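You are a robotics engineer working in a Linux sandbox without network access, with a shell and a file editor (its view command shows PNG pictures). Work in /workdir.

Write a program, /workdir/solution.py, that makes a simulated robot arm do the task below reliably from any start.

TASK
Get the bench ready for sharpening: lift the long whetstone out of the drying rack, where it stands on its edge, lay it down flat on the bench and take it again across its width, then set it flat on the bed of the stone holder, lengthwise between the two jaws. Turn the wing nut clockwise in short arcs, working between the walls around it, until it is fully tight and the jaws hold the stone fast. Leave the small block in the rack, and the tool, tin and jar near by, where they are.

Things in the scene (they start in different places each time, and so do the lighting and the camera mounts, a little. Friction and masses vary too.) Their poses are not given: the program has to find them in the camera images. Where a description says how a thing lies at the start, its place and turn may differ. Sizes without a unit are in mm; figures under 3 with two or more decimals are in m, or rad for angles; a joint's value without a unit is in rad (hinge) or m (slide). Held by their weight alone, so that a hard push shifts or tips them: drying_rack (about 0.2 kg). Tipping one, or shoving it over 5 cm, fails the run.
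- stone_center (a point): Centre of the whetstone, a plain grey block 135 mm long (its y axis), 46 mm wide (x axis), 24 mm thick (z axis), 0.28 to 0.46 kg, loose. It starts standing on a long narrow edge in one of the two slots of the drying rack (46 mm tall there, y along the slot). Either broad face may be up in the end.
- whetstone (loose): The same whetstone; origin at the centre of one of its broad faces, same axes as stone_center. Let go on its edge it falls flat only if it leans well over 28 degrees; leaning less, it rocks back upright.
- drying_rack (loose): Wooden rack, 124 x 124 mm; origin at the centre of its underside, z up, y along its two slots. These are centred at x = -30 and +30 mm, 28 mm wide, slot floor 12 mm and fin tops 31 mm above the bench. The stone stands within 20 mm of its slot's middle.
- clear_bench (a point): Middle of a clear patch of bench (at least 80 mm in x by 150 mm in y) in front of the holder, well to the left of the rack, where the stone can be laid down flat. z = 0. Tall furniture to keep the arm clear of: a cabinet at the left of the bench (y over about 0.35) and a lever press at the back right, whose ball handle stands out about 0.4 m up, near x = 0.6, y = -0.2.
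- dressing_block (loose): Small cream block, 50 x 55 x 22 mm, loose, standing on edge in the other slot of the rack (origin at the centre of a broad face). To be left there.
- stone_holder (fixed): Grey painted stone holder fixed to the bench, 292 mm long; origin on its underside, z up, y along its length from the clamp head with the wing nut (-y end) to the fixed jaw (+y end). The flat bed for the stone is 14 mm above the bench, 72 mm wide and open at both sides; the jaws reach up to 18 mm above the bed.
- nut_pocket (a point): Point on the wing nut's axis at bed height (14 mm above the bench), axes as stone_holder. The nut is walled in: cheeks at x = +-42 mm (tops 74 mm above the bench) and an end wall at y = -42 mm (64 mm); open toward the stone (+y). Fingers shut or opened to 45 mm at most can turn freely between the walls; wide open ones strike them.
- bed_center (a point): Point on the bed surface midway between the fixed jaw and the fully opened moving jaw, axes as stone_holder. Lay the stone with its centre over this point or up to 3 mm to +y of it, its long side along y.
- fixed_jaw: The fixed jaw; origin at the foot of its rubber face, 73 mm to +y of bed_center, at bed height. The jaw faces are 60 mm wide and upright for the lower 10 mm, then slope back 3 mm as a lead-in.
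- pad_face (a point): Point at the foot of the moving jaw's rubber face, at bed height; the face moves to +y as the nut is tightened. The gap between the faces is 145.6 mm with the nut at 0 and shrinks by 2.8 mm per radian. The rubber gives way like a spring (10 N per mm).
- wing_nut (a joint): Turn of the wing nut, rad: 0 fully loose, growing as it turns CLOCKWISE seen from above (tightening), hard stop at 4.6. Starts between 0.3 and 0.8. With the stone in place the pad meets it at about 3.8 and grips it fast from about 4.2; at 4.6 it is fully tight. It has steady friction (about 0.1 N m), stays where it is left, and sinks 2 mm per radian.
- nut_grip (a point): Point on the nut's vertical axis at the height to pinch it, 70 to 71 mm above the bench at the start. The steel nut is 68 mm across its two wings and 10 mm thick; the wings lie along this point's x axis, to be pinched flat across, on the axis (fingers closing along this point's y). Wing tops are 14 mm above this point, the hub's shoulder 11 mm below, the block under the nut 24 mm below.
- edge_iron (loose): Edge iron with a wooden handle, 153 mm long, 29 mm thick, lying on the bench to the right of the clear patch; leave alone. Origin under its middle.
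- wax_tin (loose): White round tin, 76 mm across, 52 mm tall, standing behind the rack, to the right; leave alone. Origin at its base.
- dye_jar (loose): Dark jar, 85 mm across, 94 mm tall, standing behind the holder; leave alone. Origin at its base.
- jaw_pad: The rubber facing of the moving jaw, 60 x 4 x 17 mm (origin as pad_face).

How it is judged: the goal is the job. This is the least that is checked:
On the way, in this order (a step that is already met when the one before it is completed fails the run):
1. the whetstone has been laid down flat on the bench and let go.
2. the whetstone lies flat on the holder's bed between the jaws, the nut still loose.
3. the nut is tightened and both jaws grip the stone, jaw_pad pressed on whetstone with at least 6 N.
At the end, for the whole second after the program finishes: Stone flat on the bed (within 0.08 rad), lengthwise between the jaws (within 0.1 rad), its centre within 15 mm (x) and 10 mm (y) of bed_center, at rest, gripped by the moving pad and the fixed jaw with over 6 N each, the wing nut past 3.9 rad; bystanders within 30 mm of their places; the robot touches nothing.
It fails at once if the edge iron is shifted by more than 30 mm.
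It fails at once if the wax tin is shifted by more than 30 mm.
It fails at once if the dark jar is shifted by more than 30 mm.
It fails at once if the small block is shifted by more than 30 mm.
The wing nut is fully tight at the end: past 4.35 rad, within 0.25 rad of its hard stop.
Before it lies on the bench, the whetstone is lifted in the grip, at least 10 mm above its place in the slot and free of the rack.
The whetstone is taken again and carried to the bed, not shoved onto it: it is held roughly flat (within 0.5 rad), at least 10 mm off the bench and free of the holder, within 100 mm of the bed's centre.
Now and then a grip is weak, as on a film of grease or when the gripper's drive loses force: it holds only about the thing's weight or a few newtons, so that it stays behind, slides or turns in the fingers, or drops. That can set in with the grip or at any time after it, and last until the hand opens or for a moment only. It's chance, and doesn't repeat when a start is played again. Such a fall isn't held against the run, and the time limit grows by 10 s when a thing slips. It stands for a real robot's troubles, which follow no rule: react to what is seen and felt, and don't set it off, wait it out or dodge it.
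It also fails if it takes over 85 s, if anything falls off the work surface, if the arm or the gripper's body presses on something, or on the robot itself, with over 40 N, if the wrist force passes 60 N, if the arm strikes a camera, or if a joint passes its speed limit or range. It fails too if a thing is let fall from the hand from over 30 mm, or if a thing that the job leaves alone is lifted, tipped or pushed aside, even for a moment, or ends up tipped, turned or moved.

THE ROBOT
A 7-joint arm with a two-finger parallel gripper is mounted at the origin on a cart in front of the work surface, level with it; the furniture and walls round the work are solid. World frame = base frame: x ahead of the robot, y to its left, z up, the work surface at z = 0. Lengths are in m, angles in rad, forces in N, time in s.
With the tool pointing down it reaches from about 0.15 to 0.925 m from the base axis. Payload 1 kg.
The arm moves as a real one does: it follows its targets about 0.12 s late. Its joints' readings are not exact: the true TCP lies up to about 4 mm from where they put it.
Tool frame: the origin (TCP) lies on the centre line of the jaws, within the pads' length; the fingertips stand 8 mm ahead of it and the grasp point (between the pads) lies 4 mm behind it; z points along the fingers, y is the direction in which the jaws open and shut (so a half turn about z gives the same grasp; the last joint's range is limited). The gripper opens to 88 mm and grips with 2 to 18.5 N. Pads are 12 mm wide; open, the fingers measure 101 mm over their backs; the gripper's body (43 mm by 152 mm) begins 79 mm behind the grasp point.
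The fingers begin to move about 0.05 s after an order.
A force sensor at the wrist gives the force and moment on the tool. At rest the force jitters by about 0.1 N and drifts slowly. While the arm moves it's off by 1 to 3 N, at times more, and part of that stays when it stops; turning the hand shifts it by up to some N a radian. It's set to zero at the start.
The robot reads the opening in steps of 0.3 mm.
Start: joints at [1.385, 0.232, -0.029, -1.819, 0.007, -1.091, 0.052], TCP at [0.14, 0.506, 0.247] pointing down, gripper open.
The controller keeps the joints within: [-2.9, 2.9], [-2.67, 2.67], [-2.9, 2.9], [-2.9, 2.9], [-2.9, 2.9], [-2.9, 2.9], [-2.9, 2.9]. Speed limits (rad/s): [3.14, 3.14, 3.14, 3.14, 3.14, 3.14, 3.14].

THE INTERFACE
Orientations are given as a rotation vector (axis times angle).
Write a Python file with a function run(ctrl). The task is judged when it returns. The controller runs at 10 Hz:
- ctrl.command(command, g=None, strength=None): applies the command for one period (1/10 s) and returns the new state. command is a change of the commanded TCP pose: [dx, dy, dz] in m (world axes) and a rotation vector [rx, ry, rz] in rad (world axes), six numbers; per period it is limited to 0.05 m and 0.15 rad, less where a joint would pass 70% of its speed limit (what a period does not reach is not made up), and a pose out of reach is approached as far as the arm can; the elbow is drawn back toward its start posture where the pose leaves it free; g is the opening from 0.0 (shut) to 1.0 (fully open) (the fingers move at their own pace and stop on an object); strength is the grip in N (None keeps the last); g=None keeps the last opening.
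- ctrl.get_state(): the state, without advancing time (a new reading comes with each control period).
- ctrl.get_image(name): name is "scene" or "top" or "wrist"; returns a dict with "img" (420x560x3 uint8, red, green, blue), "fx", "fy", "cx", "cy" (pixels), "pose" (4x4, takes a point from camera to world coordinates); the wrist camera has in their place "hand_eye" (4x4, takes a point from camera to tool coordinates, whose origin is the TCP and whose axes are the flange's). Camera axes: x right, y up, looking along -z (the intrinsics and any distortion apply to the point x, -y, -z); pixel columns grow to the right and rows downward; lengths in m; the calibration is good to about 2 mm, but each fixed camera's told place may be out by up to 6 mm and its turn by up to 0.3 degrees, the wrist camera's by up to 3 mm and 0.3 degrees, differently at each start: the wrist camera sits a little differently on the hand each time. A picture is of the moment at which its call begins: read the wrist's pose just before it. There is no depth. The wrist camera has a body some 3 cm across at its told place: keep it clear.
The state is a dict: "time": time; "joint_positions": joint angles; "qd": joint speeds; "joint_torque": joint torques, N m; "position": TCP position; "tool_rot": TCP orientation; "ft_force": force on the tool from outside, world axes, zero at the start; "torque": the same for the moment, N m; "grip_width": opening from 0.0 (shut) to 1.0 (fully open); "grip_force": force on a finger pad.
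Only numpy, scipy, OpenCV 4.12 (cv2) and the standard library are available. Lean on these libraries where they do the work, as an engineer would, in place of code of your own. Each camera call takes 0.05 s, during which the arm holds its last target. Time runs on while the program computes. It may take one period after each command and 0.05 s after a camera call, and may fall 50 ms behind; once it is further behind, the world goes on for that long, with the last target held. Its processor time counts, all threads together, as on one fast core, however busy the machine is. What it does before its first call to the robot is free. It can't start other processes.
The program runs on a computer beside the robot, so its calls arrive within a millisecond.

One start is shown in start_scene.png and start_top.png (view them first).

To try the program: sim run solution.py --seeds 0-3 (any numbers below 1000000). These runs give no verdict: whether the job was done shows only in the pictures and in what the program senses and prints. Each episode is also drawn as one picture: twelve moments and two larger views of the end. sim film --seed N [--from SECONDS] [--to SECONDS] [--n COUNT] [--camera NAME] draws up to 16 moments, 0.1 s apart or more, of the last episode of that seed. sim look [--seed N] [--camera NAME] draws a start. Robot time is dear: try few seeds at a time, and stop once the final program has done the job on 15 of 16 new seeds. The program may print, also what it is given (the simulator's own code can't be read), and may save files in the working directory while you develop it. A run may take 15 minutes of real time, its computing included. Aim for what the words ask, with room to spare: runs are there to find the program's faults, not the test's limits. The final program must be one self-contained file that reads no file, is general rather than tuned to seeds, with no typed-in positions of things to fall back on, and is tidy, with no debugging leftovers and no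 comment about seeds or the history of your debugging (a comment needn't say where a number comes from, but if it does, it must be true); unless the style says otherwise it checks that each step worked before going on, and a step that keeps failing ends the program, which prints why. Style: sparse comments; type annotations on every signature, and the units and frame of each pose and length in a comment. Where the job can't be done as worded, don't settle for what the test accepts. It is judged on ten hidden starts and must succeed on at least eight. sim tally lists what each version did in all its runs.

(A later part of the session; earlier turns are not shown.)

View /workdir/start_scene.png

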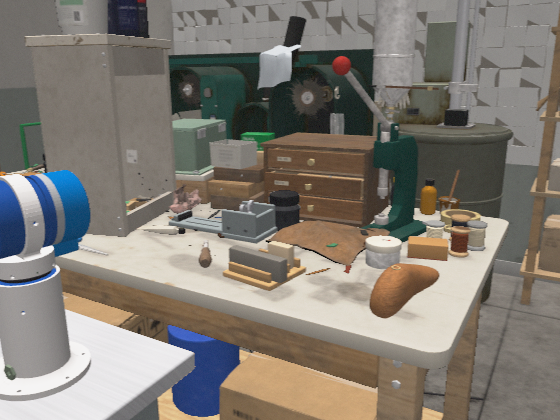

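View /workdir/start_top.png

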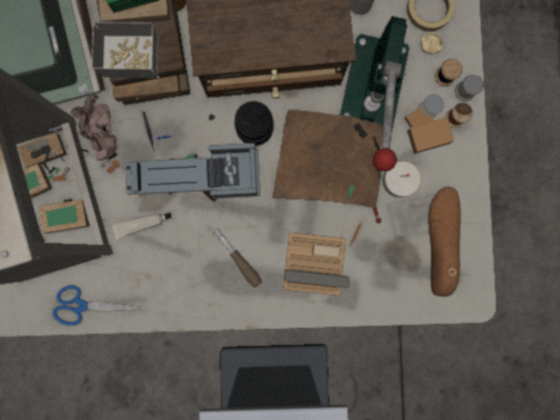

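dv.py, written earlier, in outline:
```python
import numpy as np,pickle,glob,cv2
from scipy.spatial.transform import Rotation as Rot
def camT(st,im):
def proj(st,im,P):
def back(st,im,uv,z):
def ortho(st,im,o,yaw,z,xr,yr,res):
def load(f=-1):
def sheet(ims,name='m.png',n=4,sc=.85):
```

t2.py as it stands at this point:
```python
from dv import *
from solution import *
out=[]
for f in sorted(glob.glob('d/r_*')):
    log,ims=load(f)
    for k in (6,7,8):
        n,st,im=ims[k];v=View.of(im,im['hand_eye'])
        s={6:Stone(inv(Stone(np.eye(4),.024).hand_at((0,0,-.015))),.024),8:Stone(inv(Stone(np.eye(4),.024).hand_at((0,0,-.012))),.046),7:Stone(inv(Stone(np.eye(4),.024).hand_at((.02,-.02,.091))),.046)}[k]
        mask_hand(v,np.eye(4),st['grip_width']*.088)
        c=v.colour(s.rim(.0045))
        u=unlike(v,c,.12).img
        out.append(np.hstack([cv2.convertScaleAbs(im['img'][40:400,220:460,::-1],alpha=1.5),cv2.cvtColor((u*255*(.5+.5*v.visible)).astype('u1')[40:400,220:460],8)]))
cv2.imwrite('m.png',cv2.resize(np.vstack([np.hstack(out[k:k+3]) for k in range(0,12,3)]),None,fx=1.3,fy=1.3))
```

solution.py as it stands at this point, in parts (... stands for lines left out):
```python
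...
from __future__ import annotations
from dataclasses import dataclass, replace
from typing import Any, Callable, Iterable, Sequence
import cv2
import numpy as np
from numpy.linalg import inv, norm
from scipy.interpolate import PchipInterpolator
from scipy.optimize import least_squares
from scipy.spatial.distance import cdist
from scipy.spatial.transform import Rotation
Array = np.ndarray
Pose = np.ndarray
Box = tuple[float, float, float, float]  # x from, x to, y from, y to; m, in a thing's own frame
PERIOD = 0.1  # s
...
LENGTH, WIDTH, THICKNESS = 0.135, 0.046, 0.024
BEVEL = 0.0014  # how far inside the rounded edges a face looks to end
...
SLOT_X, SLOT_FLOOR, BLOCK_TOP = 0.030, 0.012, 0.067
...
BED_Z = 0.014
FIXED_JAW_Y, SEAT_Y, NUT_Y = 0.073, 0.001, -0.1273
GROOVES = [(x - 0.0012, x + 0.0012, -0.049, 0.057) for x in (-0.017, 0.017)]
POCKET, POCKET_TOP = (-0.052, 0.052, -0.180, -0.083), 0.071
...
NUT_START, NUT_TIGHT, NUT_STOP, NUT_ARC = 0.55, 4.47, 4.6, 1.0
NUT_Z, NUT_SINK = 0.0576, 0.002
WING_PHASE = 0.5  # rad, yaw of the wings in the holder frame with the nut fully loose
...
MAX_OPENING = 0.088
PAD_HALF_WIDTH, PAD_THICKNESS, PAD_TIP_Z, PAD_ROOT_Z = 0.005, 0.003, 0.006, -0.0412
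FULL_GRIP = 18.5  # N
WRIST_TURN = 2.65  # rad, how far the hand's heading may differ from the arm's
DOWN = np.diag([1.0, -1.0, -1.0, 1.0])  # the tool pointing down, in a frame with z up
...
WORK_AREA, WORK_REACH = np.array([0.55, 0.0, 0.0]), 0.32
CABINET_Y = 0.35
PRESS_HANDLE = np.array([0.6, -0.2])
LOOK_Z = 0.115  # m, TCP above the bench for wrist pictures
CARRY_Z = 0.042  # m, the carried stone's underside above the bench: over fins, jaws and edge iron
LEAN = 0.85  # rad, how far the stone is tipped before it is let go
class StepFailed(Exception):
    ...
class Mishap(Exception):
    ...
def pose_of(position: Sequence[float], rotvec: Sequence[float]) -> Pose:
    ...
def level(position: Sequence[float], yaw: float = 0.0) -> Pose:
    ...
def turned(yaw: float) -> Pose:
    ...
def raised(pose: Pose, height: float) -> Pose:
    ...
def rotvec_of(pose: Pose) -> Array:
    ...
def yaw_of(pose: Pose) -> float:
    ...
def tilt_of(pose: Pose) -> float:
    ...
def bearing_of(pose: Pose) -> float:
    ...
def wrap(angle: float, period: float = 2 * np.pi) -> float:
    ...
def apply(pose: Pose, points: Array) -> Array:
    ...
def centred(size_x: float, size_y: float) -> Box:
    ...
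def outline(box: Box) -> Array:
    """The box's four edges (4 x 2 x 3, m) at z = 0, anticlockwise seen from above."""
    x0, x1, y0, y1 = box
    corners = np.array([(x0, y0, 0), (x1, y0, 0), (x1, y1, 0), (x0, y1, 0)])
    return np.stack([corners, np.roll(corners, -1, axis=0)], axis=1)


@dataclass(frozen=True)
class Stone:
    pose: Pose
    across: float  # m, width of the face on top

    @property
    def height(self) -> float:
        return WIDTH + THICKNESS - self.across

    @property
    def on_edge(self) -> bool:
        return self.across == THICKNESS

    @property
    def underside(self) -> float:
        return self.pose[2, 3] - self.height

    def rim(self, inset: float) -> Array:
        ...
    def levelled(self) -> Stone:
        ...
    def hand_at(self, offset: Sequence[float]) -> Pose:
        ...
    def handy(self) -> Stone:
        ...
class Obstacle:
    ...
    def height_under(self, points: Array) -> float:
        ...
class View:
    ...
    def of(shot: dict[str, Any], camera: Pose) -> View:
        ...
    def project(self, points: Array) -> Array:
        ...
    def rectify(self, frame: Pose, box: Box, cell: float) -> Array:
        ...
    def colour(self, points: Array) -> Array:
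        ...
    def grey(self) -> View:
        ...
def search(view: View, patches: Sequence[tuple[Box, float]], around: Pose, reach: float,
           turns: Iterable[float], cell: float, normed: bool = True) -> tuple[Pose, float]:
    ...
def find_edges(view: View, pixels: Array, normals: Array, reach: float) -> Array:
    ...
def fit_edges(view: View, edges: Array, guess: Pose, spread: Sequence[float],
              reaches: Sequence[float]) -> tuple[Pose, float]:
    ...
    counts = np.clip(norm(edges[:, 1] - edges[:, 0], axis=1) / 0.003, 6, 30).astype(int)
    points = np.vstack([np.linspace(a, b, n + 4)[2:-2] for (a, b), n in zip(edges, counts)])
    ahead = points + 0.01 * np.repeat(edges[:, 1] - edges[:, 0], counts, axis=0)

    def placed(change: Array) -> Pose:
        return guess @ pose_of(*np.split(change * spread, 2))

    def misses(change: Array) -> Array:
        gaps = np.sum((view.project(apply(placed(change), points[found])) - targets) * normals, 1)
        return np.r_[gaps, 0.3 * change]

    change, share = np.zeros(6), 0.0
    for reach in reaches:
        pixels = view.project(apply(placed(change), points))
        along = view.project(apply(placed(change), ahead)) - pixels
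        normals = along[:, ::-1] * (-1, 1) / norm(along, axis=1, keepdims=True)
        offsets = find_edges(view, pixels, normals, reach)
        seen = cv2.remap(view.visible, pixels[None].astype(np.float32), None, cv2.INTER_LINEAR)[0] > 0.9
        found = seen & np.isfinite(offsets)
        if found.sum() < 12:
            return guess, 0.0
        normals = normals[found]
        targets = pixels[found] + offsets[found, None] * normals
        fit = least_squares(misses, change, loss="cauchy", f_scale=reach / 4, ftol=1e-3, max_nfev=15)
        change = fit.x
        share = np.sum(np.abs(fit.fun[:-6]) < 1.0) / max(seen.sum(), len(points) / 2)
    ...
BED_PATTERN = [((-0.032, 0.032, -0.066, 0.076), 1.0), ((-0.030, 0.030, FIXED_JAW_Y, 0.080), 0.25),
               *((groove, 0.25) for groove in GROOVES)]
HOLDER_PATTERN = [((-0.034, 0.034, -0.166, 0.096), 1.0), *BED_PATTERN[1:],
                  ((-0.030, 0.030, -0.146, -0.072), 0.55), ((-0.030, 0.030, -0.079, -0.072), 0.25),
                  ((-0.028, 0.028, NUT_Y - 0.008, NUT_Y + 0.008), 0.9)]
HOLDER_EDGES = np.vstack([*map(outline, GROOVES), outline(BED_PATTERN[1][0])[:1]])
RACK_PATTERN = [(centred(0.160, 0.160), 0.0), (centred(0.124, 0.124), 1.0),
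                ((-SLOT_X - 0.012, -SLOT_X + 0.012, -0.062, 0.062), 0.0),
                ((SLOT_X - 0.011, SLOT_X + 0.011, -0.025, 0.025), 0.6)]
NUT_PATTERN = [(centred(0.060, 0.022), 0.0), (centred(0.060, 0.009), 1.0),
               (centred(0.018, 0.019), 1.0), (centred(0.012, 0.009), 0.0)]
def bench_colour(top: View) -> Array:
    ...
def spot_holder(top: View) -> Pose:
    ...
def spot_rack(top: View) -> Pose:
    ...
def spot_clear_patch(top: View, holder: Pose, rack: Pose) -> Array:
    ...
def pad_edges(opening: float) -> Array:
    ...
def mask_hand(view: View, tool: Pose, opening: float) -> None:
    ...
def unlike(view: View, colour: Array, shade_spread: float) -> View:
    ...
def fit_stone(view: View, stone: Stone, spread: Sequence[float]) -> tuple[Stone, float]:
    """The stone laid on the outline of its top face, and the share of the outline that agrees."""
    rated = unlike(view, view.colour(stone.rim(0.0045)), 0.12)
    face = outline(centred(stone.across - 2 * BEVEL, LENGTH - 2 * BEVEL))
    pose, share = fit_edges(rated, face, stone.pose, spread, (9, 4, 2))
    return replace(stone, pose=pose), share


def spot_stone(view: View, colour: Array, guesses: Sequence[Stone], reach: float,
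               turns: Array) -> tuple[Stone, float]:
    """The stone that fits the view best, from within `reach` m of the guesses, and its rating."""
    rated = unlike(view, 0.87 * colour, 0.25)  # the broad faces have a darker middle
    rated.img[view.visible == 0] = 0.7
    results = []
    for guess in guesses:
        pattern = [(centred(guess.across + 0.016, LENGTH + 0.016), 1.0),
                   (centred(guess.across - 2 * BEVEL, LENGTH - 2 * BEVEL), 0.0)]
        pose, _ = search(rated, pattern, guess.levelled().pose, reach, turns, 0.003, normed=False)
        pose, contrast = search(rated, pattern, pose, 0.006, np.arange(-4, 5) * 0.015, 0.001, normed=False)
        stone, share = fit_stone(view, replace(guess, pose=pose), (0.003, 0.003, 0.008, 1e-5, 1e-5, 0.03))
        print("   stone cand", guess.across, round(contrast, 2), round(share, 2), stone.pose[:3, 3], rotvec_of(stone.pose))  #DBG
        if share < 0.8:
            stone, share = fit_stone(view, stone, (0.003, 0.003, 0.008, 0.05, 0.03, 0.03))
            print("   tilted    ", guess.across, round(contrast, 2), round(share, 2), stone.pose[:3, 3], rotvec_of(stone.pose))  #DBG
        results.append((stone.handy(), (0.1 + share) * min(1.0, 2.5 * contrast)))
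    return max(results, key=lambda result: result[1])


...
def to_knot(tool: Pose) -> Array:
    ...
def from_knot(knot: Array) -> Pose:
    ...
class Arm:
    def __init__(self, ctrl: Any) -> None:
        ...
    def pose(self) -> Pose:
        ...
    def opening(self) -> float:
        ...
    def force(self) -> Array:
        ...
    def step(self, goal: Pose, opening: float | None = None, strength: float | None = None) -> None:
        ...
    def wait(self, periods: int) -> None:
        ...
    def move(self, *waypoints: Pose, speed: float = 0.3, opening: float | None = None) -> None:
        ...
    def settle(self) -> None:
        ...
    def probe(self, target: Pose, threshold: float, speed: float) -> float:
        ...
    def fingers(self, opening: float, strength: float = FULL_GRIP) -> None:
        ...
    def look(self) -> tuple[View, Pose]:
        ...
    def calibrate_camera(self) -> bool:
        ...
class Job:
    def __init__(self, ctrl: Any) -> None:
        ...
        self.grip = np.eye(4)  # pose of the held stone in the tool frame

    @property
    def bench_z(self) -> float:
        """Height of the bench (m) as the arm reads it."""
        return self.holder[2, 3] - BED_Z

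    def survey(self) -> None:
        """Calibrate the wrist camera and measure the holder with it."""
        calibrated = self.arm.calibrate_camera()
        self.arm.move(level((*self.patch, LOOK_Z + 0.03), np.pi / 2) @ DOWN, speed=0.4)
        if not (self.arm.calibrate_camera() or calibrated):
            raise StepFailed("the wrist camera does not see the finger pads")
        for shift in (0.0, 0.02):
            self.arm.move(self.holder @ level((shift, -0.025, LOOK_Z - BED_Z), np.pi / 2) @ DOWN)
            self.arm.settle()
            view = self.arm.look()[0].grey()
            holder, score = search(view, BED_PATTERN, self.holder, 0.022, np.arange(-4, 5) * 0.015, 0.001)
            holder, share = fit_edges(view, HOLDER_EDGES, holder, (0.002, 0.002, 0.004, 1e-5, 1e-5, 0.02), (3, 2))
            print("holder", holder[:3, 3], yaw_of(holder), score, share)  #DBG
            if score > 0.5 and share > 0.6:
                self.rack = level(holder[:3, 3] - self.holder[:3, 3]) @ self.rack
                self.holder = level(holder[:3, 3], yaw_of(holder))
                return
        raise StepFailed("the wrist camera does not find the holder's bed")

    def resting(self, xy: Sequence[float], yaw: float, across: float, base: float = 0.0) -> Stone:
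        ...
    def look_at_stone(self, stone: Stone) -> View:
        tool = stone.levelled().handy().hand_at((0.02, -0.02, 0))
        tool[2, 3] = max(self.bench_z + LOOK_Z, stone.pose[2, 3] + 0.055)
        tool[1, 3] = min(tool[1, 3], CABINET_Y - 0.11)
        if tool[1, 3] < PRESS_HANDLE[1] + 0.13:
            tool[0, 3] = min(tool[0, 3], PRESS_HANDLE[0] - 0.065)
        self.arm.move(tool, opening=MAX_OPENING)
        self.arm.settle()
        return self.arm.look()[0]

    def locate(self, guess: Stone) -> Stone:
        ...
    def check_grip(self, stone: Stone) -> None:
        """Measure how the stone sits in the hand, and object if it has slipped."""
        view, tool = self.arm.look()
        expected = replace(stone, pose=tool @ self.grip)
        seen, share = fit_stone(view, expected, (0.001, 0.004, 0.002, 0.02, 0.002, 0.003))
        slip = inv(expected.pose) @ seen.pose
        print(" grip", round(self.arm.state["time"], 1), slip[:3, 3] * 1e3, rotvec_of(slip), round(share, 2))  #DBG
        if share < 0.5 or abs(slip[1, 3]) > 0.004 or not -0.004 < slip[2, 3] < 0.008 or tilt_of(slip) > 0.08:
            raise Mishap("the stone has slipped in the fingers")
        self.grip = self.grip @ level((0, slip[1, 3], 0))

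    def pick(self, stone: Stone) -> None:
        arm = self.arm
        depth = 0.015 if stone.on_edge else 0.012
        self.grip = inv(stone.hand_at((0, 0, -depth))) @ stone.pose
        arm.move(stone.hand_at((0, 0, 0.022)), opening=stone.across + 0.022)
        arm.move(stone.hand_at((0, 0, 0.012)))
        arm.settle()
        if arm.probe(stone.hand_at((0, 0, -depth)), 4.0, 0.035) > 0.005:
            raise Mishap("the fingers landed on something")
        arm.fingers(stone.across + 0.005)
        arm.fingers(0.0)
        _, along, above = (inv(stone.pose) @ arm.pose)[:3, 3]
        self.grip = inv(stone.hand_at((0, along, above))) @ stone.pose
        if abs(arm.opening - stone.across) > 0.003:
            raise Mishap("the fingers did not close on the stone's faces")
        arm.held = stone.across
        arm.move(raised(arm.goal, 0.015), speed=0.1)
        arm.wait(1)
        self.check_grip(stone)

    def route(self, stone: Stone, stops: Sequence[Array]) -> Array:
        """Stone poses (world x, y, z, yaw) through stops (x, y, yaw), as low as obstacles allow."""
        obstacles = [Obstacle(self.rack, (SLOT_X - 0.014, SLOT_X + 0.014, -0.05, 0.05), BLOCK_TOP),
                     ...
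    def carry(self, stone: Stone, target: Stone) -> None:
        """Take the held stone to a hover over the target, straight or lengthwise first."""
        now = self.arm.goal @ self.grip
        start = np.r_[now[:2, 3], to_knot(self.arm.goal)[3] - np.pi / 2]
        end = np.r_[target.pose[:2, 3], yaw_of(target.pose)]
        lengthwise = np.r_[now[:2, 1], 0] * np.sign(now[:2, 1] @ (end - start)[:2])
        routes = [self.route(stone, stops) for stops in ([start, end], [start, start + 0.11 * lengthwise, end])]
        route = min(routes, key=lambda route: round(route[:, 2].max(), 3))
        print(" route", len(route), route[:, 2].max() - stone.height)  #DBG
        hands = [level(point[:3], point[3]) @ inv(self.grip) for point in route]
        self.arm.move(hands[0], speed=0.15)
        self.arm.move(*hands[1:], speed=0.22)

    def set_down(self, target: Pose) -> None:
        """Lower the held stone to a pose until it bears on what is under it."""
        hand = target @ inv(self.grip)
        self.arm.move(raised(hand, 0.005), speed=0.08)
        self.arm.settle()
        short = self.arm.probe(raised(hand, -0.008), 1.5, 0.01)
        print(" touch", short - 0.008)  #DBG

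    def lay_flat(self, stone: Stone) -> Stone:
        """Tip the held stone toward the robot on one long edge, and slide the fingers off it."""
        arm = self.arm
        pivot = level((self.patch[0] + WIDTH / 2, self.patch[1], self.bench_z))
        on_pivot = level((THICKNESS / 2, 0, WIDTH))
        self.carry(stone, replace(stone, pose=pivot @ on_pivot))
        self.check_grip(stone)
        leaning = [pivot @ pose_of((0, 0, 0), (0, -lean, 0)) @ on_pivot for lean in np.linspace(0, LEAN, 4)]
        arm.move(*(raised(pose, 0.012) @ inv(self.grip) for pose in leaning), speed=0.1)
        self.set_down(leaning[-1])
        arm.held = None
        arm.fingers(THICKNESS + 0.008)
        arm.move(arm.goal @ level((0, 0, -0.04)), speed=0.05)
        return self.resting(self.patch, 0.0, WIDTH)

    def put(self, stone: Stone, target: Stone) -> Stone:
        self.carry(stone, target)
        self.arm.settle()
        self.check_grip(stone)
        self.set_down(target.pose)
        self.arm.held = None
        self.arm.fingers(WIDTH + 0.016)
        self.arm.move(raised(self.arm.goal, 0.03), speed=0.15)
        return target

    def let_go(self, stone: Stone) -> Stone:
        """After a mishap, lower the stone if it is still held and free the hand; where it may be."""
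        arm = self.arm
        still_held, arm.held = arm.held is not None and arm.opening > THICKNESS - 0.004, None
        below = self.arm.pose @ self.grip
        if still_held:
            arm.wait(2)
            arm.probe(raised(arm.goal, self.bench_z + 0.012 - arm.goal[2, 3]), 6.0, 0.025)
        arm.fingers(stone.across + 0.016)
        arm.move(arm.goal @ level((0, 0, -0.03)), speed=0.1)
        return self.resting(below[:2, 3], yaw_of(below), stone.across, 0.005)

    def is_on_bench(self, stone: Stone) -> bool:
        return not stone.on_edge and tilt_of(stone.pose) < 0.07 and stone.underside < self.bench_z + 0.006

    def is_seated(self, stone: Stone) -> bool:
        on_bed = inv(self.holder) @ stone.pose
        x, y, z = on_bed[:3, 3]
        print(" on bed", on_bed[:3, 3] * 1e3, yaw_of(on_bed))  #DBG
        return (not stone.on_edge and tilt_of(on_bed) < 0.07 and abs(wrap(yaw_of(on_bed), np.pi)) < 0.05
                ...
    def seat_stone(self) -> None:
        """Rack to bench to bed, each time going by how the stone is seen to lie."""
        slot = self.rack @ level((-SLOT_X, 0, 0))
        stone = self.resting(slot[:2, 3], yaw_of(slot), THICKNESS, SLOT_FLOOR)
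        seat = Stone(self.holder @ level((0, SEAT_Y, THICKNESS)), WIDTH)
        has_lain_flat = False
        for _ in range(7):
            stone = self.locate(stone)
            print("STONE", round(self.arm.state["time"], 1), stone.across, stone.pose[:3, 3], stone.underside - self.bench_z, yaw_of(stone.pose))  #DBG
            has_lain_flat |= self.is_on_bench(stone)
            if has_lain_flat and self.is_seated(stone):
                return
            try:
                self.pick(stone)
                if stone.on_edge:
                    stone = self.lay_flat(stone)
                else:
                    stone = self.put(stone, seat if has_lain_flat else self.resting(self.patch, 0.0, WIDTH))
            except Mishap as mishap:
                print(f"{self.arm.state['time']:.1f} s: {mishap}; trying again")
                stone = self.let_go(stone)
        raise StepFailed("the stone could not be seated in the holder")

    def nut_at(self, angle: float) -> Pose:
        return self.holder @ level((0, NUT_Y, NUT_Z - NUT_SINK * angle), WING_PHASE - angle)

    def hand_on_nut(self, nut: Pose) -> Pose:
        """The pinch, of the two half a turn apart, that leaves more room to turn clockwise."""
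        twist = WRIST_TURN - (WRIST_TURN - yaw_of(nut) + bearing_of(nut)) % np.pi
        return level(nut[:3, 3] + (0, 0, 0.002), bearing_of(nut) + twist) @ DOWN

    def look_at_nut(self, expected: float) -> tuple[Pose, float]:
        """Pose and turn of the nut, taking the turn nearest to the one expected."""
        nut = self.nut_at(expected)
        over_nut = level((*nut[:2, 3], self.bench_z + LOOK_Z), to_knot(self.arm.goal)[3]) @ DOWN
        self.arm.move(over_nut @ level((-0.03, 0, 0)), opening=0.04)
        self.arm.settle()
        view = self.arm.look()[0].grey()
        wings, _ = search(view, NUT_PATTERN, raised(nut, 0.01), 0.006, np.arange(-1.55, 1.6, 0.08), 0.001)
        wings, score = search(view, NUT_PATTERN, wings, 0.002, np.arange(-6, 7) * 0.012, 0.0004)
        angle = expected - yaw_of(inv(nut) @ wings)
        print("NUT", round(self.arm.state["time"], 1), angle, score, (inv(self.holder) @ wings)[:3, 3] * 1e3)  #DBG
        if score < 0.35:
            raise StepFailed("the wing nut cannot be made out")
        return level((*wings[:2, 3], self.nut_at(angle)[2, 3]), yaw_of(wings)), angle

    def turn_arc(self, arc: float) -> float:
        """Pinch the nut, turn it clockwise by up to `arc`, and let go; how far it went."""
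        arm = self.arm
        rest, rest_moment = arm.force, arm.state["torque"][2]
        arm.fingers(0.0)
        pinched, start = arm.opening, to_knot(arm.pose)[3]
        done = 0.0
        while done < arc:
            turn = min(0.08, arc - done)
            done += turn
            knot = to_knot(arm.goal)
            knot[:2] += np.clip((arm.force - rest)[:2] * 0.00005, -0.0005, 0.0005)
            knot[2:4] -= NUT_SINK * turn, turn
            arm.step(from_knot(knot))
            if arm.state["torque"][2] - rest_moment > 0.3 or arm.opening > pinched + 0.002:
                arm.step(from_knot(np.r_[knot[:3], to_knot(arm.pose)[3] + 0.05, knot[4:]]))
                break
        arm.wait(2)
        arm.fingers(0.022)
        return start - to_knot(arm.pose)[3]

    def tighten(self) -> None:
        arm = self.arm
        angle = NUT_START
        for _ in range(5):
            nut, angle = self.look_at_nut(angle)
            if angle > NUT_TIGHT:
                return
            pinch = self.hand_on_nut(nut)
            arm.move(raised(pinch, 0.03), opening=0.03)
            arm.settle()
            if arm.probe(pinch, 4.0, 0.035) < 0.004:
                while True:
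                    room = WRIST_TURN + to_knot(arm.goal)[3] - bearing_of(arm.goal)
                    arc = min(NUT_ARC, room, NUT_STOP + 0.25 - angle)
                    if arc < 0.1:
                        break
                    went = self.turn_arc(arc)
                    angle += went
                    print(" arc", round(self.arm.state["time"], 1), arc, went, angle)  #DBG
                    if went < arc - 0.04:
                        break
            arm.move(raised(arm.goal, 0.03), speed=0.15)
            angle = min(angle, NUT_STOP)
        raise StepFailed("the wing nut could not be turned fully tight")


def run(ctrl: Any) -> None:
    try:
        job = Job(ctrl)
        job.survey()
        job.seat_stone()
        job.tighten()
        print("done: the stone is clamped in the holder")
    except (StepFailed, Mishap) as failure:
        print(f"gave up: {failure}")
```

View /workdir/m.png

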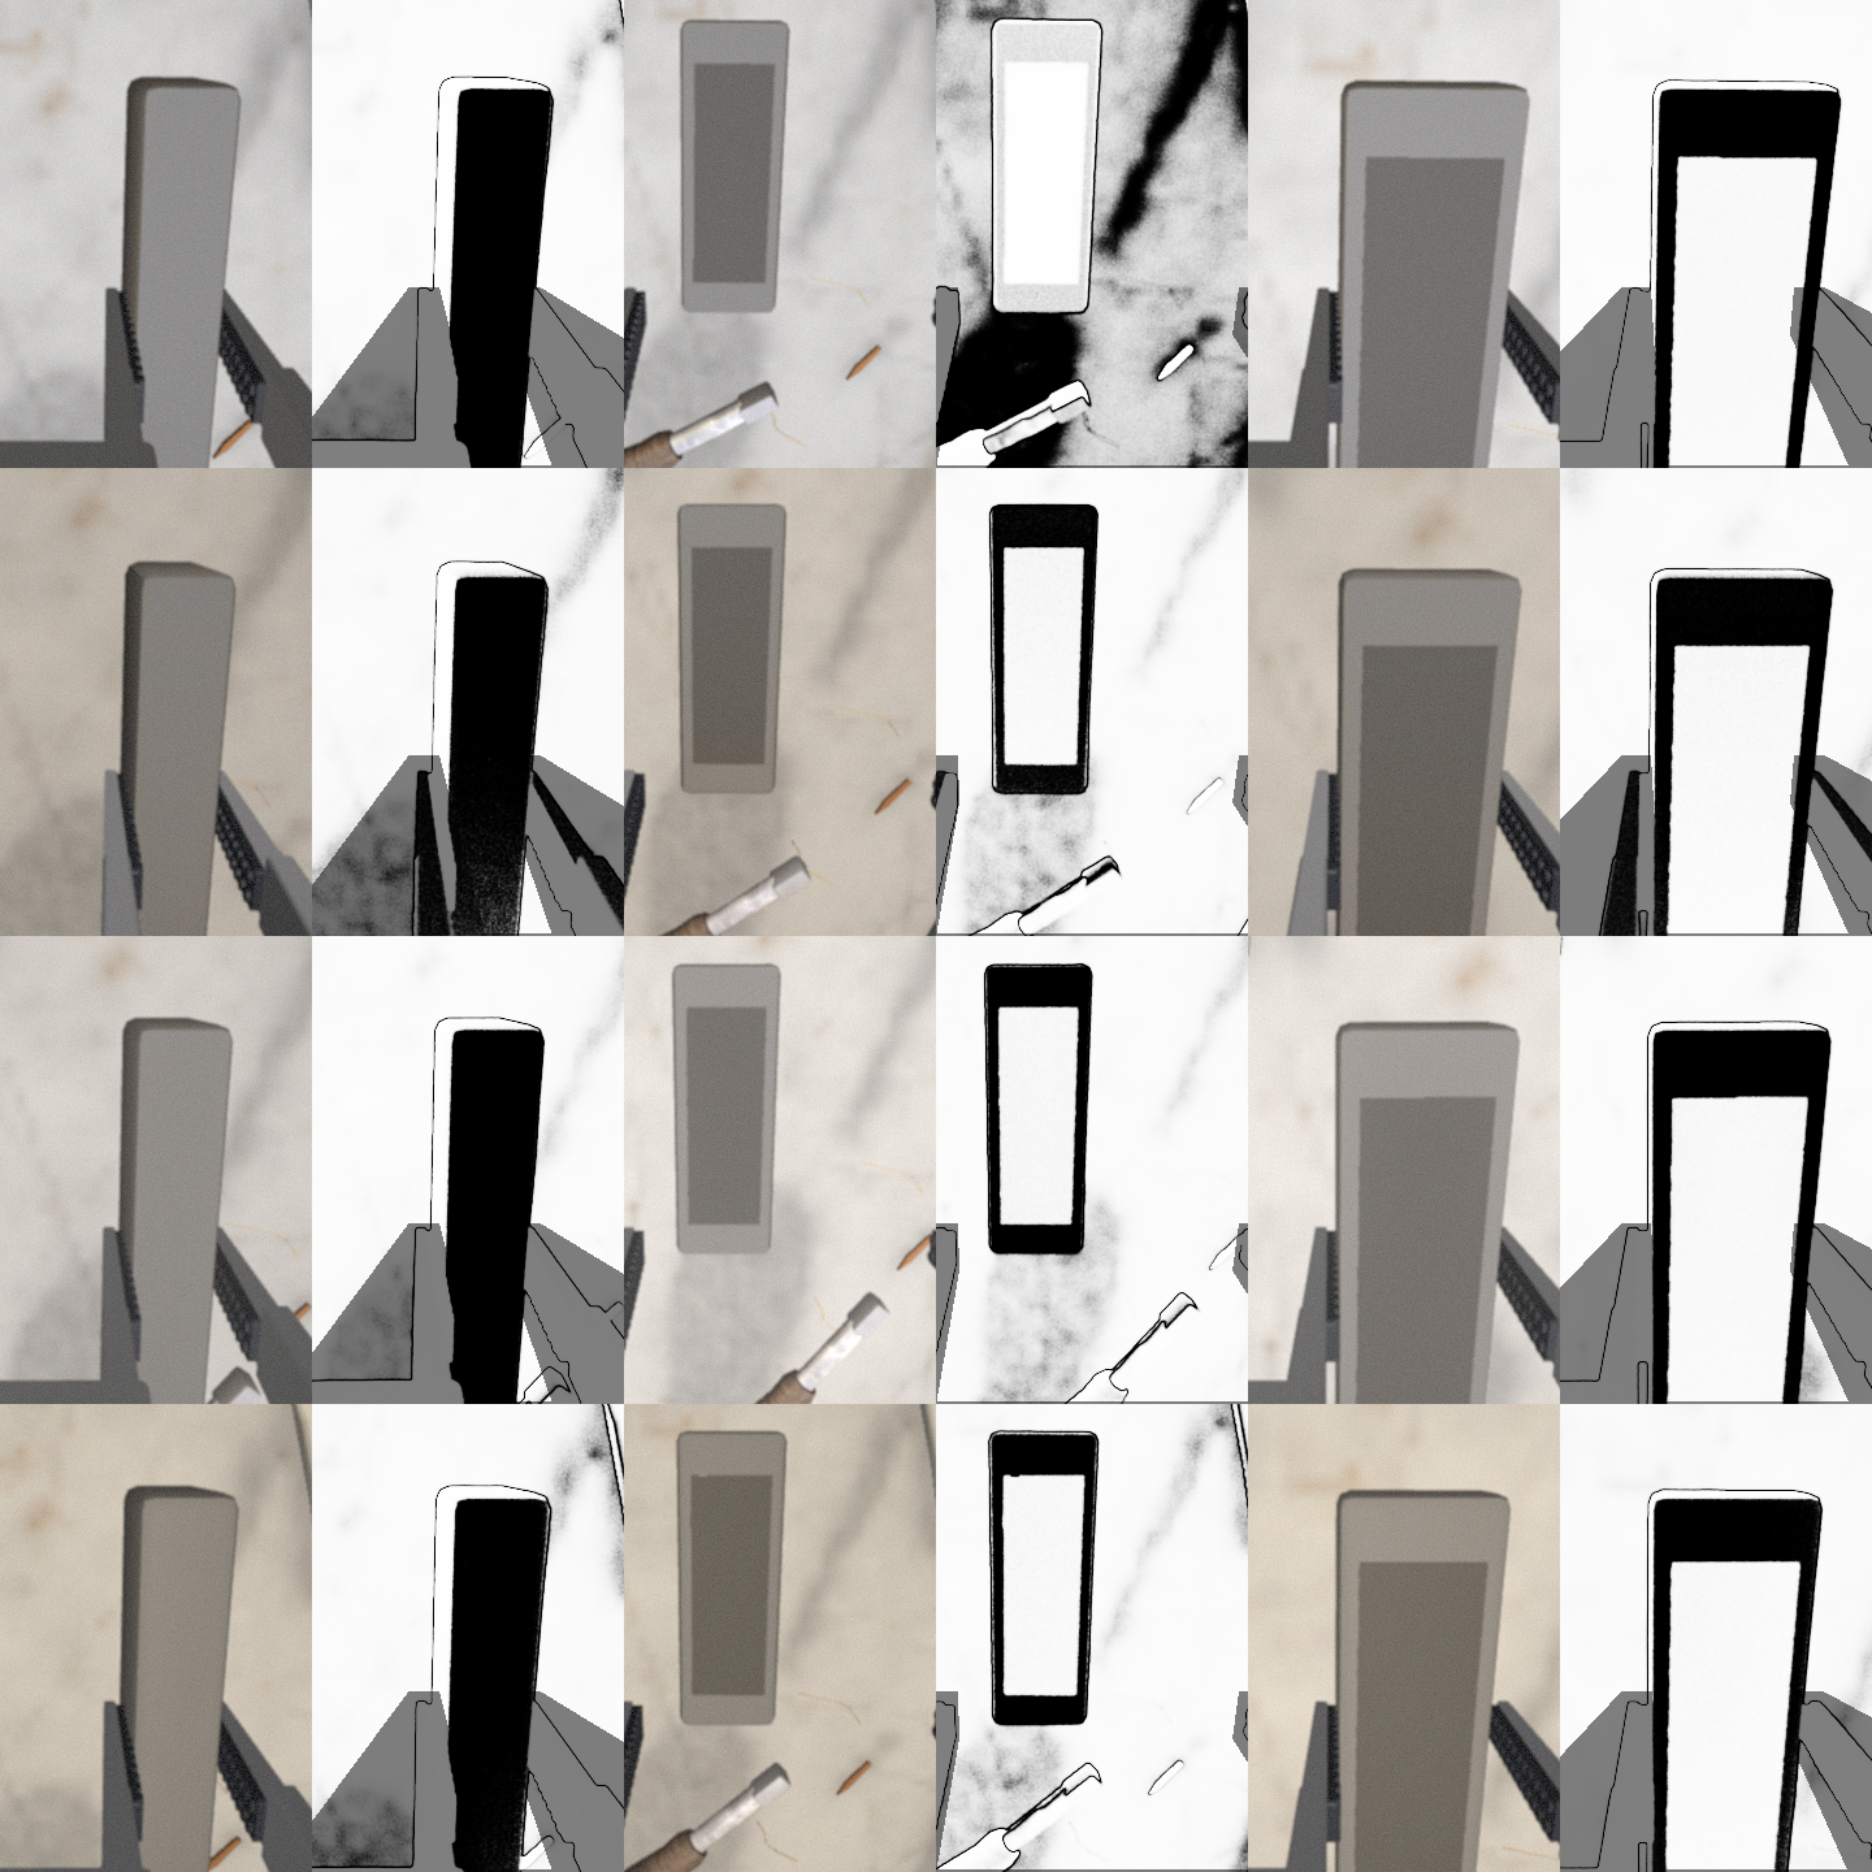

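```bash
cd /workdir; python3 - <<'E'
s=open('solution.py').read()
def rep(a,b):
    global s
    assert s.count(a)==1,(s.count(a),a)
    s=s.replace(a,b)
rep('''    def misses(change: Array) -> Array:
        gaps = np.sum((view.project(apply(placed(change), points[found])) - targets) * normals, 1)
        return np.r_[gaps, 0.3 * change]
''','''    def gaps(change: Array) -> Array:
        return np.sum((view.project(apply(placed(change), points[found])) - targets) * normals, axis=1)

    def misses(change: Array) -> Array:
        soft = reach / 3  # strays count for little more than this many pixels
        return np.r_[soft * np.arctan(gaps(change) / soft), change]
''')
rep('''        fit = least_squares(misses, change, loss="cauchy", f_scale=reach / 4, ftol=1e-3, max_nfev=15)
        change = fit.x
        share = np.sum(np.abs(fit.fun[:-6]) < 1.0) / max(seen.sum(), len(points) / 2)''','''        change = least_squares(misses, change, ftol=1e-3, max_nfev=15).x
        share = np.sum(np.abs(gaps(change)) < 1.5) / max(seen.sum(), len(points) / 2)''')
rep("(9, 4, 2))","(9, 5, 3))")
rep('''            stone, share = fit_stone(view, stone, (0.003, 0.003, 0.008, 0.05, 0.03, 0.03))
''','''            starts = [replace(guess, pose=pose @ pose_of((0, 0, 0), (pitch, 0, 0))) for pitch in (0, -0.2, 0.2)]
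            fits = [fit_stone(view, start, (0.005, 0.005, 0.015, 0.15, 0.1, 0.05)) for start in starts]
            stone, share = max(fits, key=lambda fit: fit[1])
''')
rep("if share < 0.8:","if share < 0.85:")
rep("(0.001, 0.004, 0.002, 0.02, 0.002, 0.003)","(0.0005, 0.004, 0.002, 0.02, 0.002, 0.003)")
rep("if share < 0.5 or abs(slip[1, 3]) > 0.004 or not -0.004 < slip[2, 3] < 0.008 or tilt_of(slip) > 0.08:","if share < 0.75 or abs(slip[1, 3]) > 0.005 or abs(slip[2, 3]) > 0.006 or tilt_of(slip) > 0.1:")
rep("tool = stone.levelled().handy().hand_at","tool = stone.levelled().hand_at")
rep('''        arm.fingers(0.0)
        _, along''','''        unloaded = arm.force[2]
        arm.fingers(0.0)
        _, along''')
rep('''        arm.wait(1)
        self.check_grip(stone)
''','''        arm.wait(1)
        print(" weight", unloaded - arm.force[2], arm.state["grip_force"])  #DBG
        if unloaded - arm.force[2] < 0.75 * LEAST_WEIGHT or arm.state["grip_force"] < 0.85 * FULL_GRIP:
            raise Mishap("the grip is too weak to lift the stone")
        self.check_grip(stone)
''')
rep("BEVEL = ","LEAST_WEIGHT = 2.7  # N\nBEVEL = ")
rep('''"""Take the held stone to a hover over the target, straight or lengthwise first."""''','''"""Take the held stone to a hover over the target, by the route that lets it stay lowest."""''')
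rep('''        routes = [self.route(stone, stops) for stops in ([start, end], [start, start + 0.11 * lengthwise, end])]
''','''        beside = np.r_[target.pose[:2, 0], 0]
        routes = [self.route(stone, [start, *via, end])
                  for via in ([], [start + 0.11 * lengthwise], [end - 0.09 * beside])]
''')
rep('''        self.arm.move(raised(hand, 0.005), speed=0.08)
        self.arm.settle()
        short = self.arm.probe(raised(hand, -0.008), 1.5, 0.01)
        print(" touch", short - 0.008)  #DBG
''','''        if self.arm.probe(raised(hand, 0.004), 2.0, 0.03) < 0.001:
            short = self.arm.probe(raised(hand, -0.008), 1.5, 0.01)
            print(" touch", short - 0.008)  #DBG
''')
rep('''for pose in leaning), speed=0.1)
''','''for pose in leaning), speed=0.1)
        arm.wait(2)
''')
rep('''        self.arm.fingers(WIDTH + 0.016)
        self.arm.move(raised(self.arm.goal, 0.03), speed=0.15)''','''        self.arm.fingers(WIDTH + 0.012)
        self.arm.move(raised(self.arm.goal, 0.045), speed=0.15)''')
a=s.index("    def let_go(");b=s.index("    def is_on_bench")
s=s[:a]+'''    def let_go(self, stone: Stone) -> Stone:
        """After a mishap, lower the stone if it is still held and free the hand; where it may be."""
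        arm = self.arm
        was_held, arm.held = arm.held, None
        arm.wait(3)
        if was_held and abs(arm.opening - was_held) < 0.004:
            lowest = self.bench_z + stone.height - stone.grip_depth
            arm.probe(raised(arm.goal, min(-0.001, lowest - arm.goal[2, 3])), 4.0, 0.025)
        if arm.opening > 0.005:
            arm.fingers(min(arm.opening + 0.012, MAX_OPENING))
        below = arm.pose @ self.grip
        arm.move(arm.goal @ level((0, 0, -0.035)), speed=0.1)
        return self.resting(below[:2, 3], yaw_of(below), stone.across, 0.005)

'''+s[b:]
rep('''    @property
    def underside''','''    @property
    def grip_depth(self) -> float:
        """How far below the top face the TCP goes, m; the fingertips stay off fins and bench."""
        return 0.015 if self.on_edge else 0.012

    @property
    def underside''')
rep('''        depth = 0.015 if stone.on_edge else 0.012
        self.grip = inv(stone.hand_at((0, 0, -depth))) @ stone.pose
''','''        grasp = stone.hand_at((0, 0, -stone.grip_depth))
        self.grip = inv(grasp) @ stone.pose
''')
rep("arm.probe(stone.hand_at((0, 0, -depth)), 4.0","arm.probe(grasp, 4.0")
rep('''            stone = self.locate(stone)
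''','''            stone = self.locate(stone.handy())
''')
rep('''            has_lain_flat |= self.is_on_bench(stone)
''','''            if self.is_on_bench(stone):
                has_lain_flat = True
                stone = self.resting(stone.pose[:2, 3], yaw_of(stone.pose), WIDTH)
''')
rep('''        seat = Stone(self.holder @ level((0, SEAT_Y, THICKNESS)), WIDTH)
''','')
rep("seat if has_lain_flat","self.seat if has_lain_flat")
rep('''    def survey(self)''','''    @property
    def seat(self) -> Stone:
        return Stone(self.holder @ level((0, SEAT_Y, THICKNESS)), WIDTH)

    def survey(self)''')
a=s.index("    def look_at_nut(");b=s.index("    def turn_arc")
s=s[:a]+'''    def look_at_nut(self, expected: float) -> tuple[Pose, float]:
        """Pose and turn of the nut, taking the turn nearest to the one expected."""
        nut = self.nut_at(expected)
        heading = to_knot(self.arm.goal)[3]
        over_nut = level((*nut[:2, 3], self.bench_z + LOOK_Z), heading) @ DOWN
        # Step back to bring the camera over the nut, but not far toward the things behind the holder.
        back = 0.075 if np.cos(heading) > -0.3 else 0.03
        self.arm.move(over_nut, over_nut @ level((-back, 0, 0)), opening=0.04)
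        self.arm.settle()
        view = self.arm.look()[0].grey()
        wings, _ = search(view, NUT_PATTERN, raised(nut, 0.007), 0.006, np.arange(-1.55, 1.6, 0.08), 0.001)
        wings, score = search(view, NUT_PATTERN, wings, 0.002, np.arange(-6, 7) * 0.012, 0.0004)
        angle = expected - yaw_of(inv(nut) @ wings)
        print("NUT", round(self.arm.state["time"], 1), angle, score, (inv(self.holder) @ wings)[:3, 3] * 1e3)  #DBG
        if score < 0.3:
            raise StepFailed("the wing nut cannot be made out")
        return level((*wings[:2, 3], self.nut_at(angle)[2, 3]), yaw_of(wings)), angle

'''+s[b:]
rep('''            arm.move(raised(pinch, 0.03), opening=0.03)''','''            arm.move(raised(pinch, 0.045), raised(pinch, 0.027), opening=0.03)''')
rep('''            arm.move(raised(arm.goal, 0.03), speed=0.15)
            angle = min''','''            arm.move(raised(arm.goal, 0.025), speed=0.15)
            angle = min''')
rep('''        raise StepFailed("the wing nut could not be turned fully tight")
''','''        raise StepFailed("the wing nut could not be turned fully tight")

    def confirm(self) -> None:
        end_for_end = replace(self.seat, pose=self.seat.pose @ turned(np.pi))  # spares the wrist a half turn
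        if not self.is_seated(self.locate(end_for_end)):
            raise StepFailed("the stone has shifted in the jaws")
''')
rep('''        job.tighten()
''','''        job.tighten()
        job.confirm()
''')
rep("for _ in range(5):\n            nut","for _ in range(7):\n            nut")
open('solution.py','w').write(s)
E
cat > t2.py <<'E'
from dv import *
import solution as S
from solution import *
top=pickle.load(open(sorted(glob.glob('d/q_*'))[0],'rb'))[1][1][3]
out=[]
for i in [1,2,3,4]+list(range(6,22)):
    im=dict(top,img=cv2.imread(f'pics/look_{i}.png')[:,:,::-1]);v=View.of(im,im['pose'])
    plan=v.rectify(np.eye(4),(.28,.62,-.05,.4),.0025)/bench_colour(v);sh=plan.mean(2)
    g=cv2.morphologyEx(sh,cv2.MORPH_GRADIENT,np.ones((3,3)))
    I=(plan[...,::-1]*120).clip(0,255).astype('u1');I[g>.10]=(0,255,255);I[(g>.15)|(sh<.65)|(np.ptp(plan,axis=2)>.12)]=(0,0,255)
    out.append(cv2.resize(I[::-1,::-1],None,fx=2,fy=2))
cv2.imwrite('m.png',np.vstack([np.hstack(out[k:k+5]) for k in range(0,20,5)]))
E
python3 t2.py
```

View /workdir/m.png

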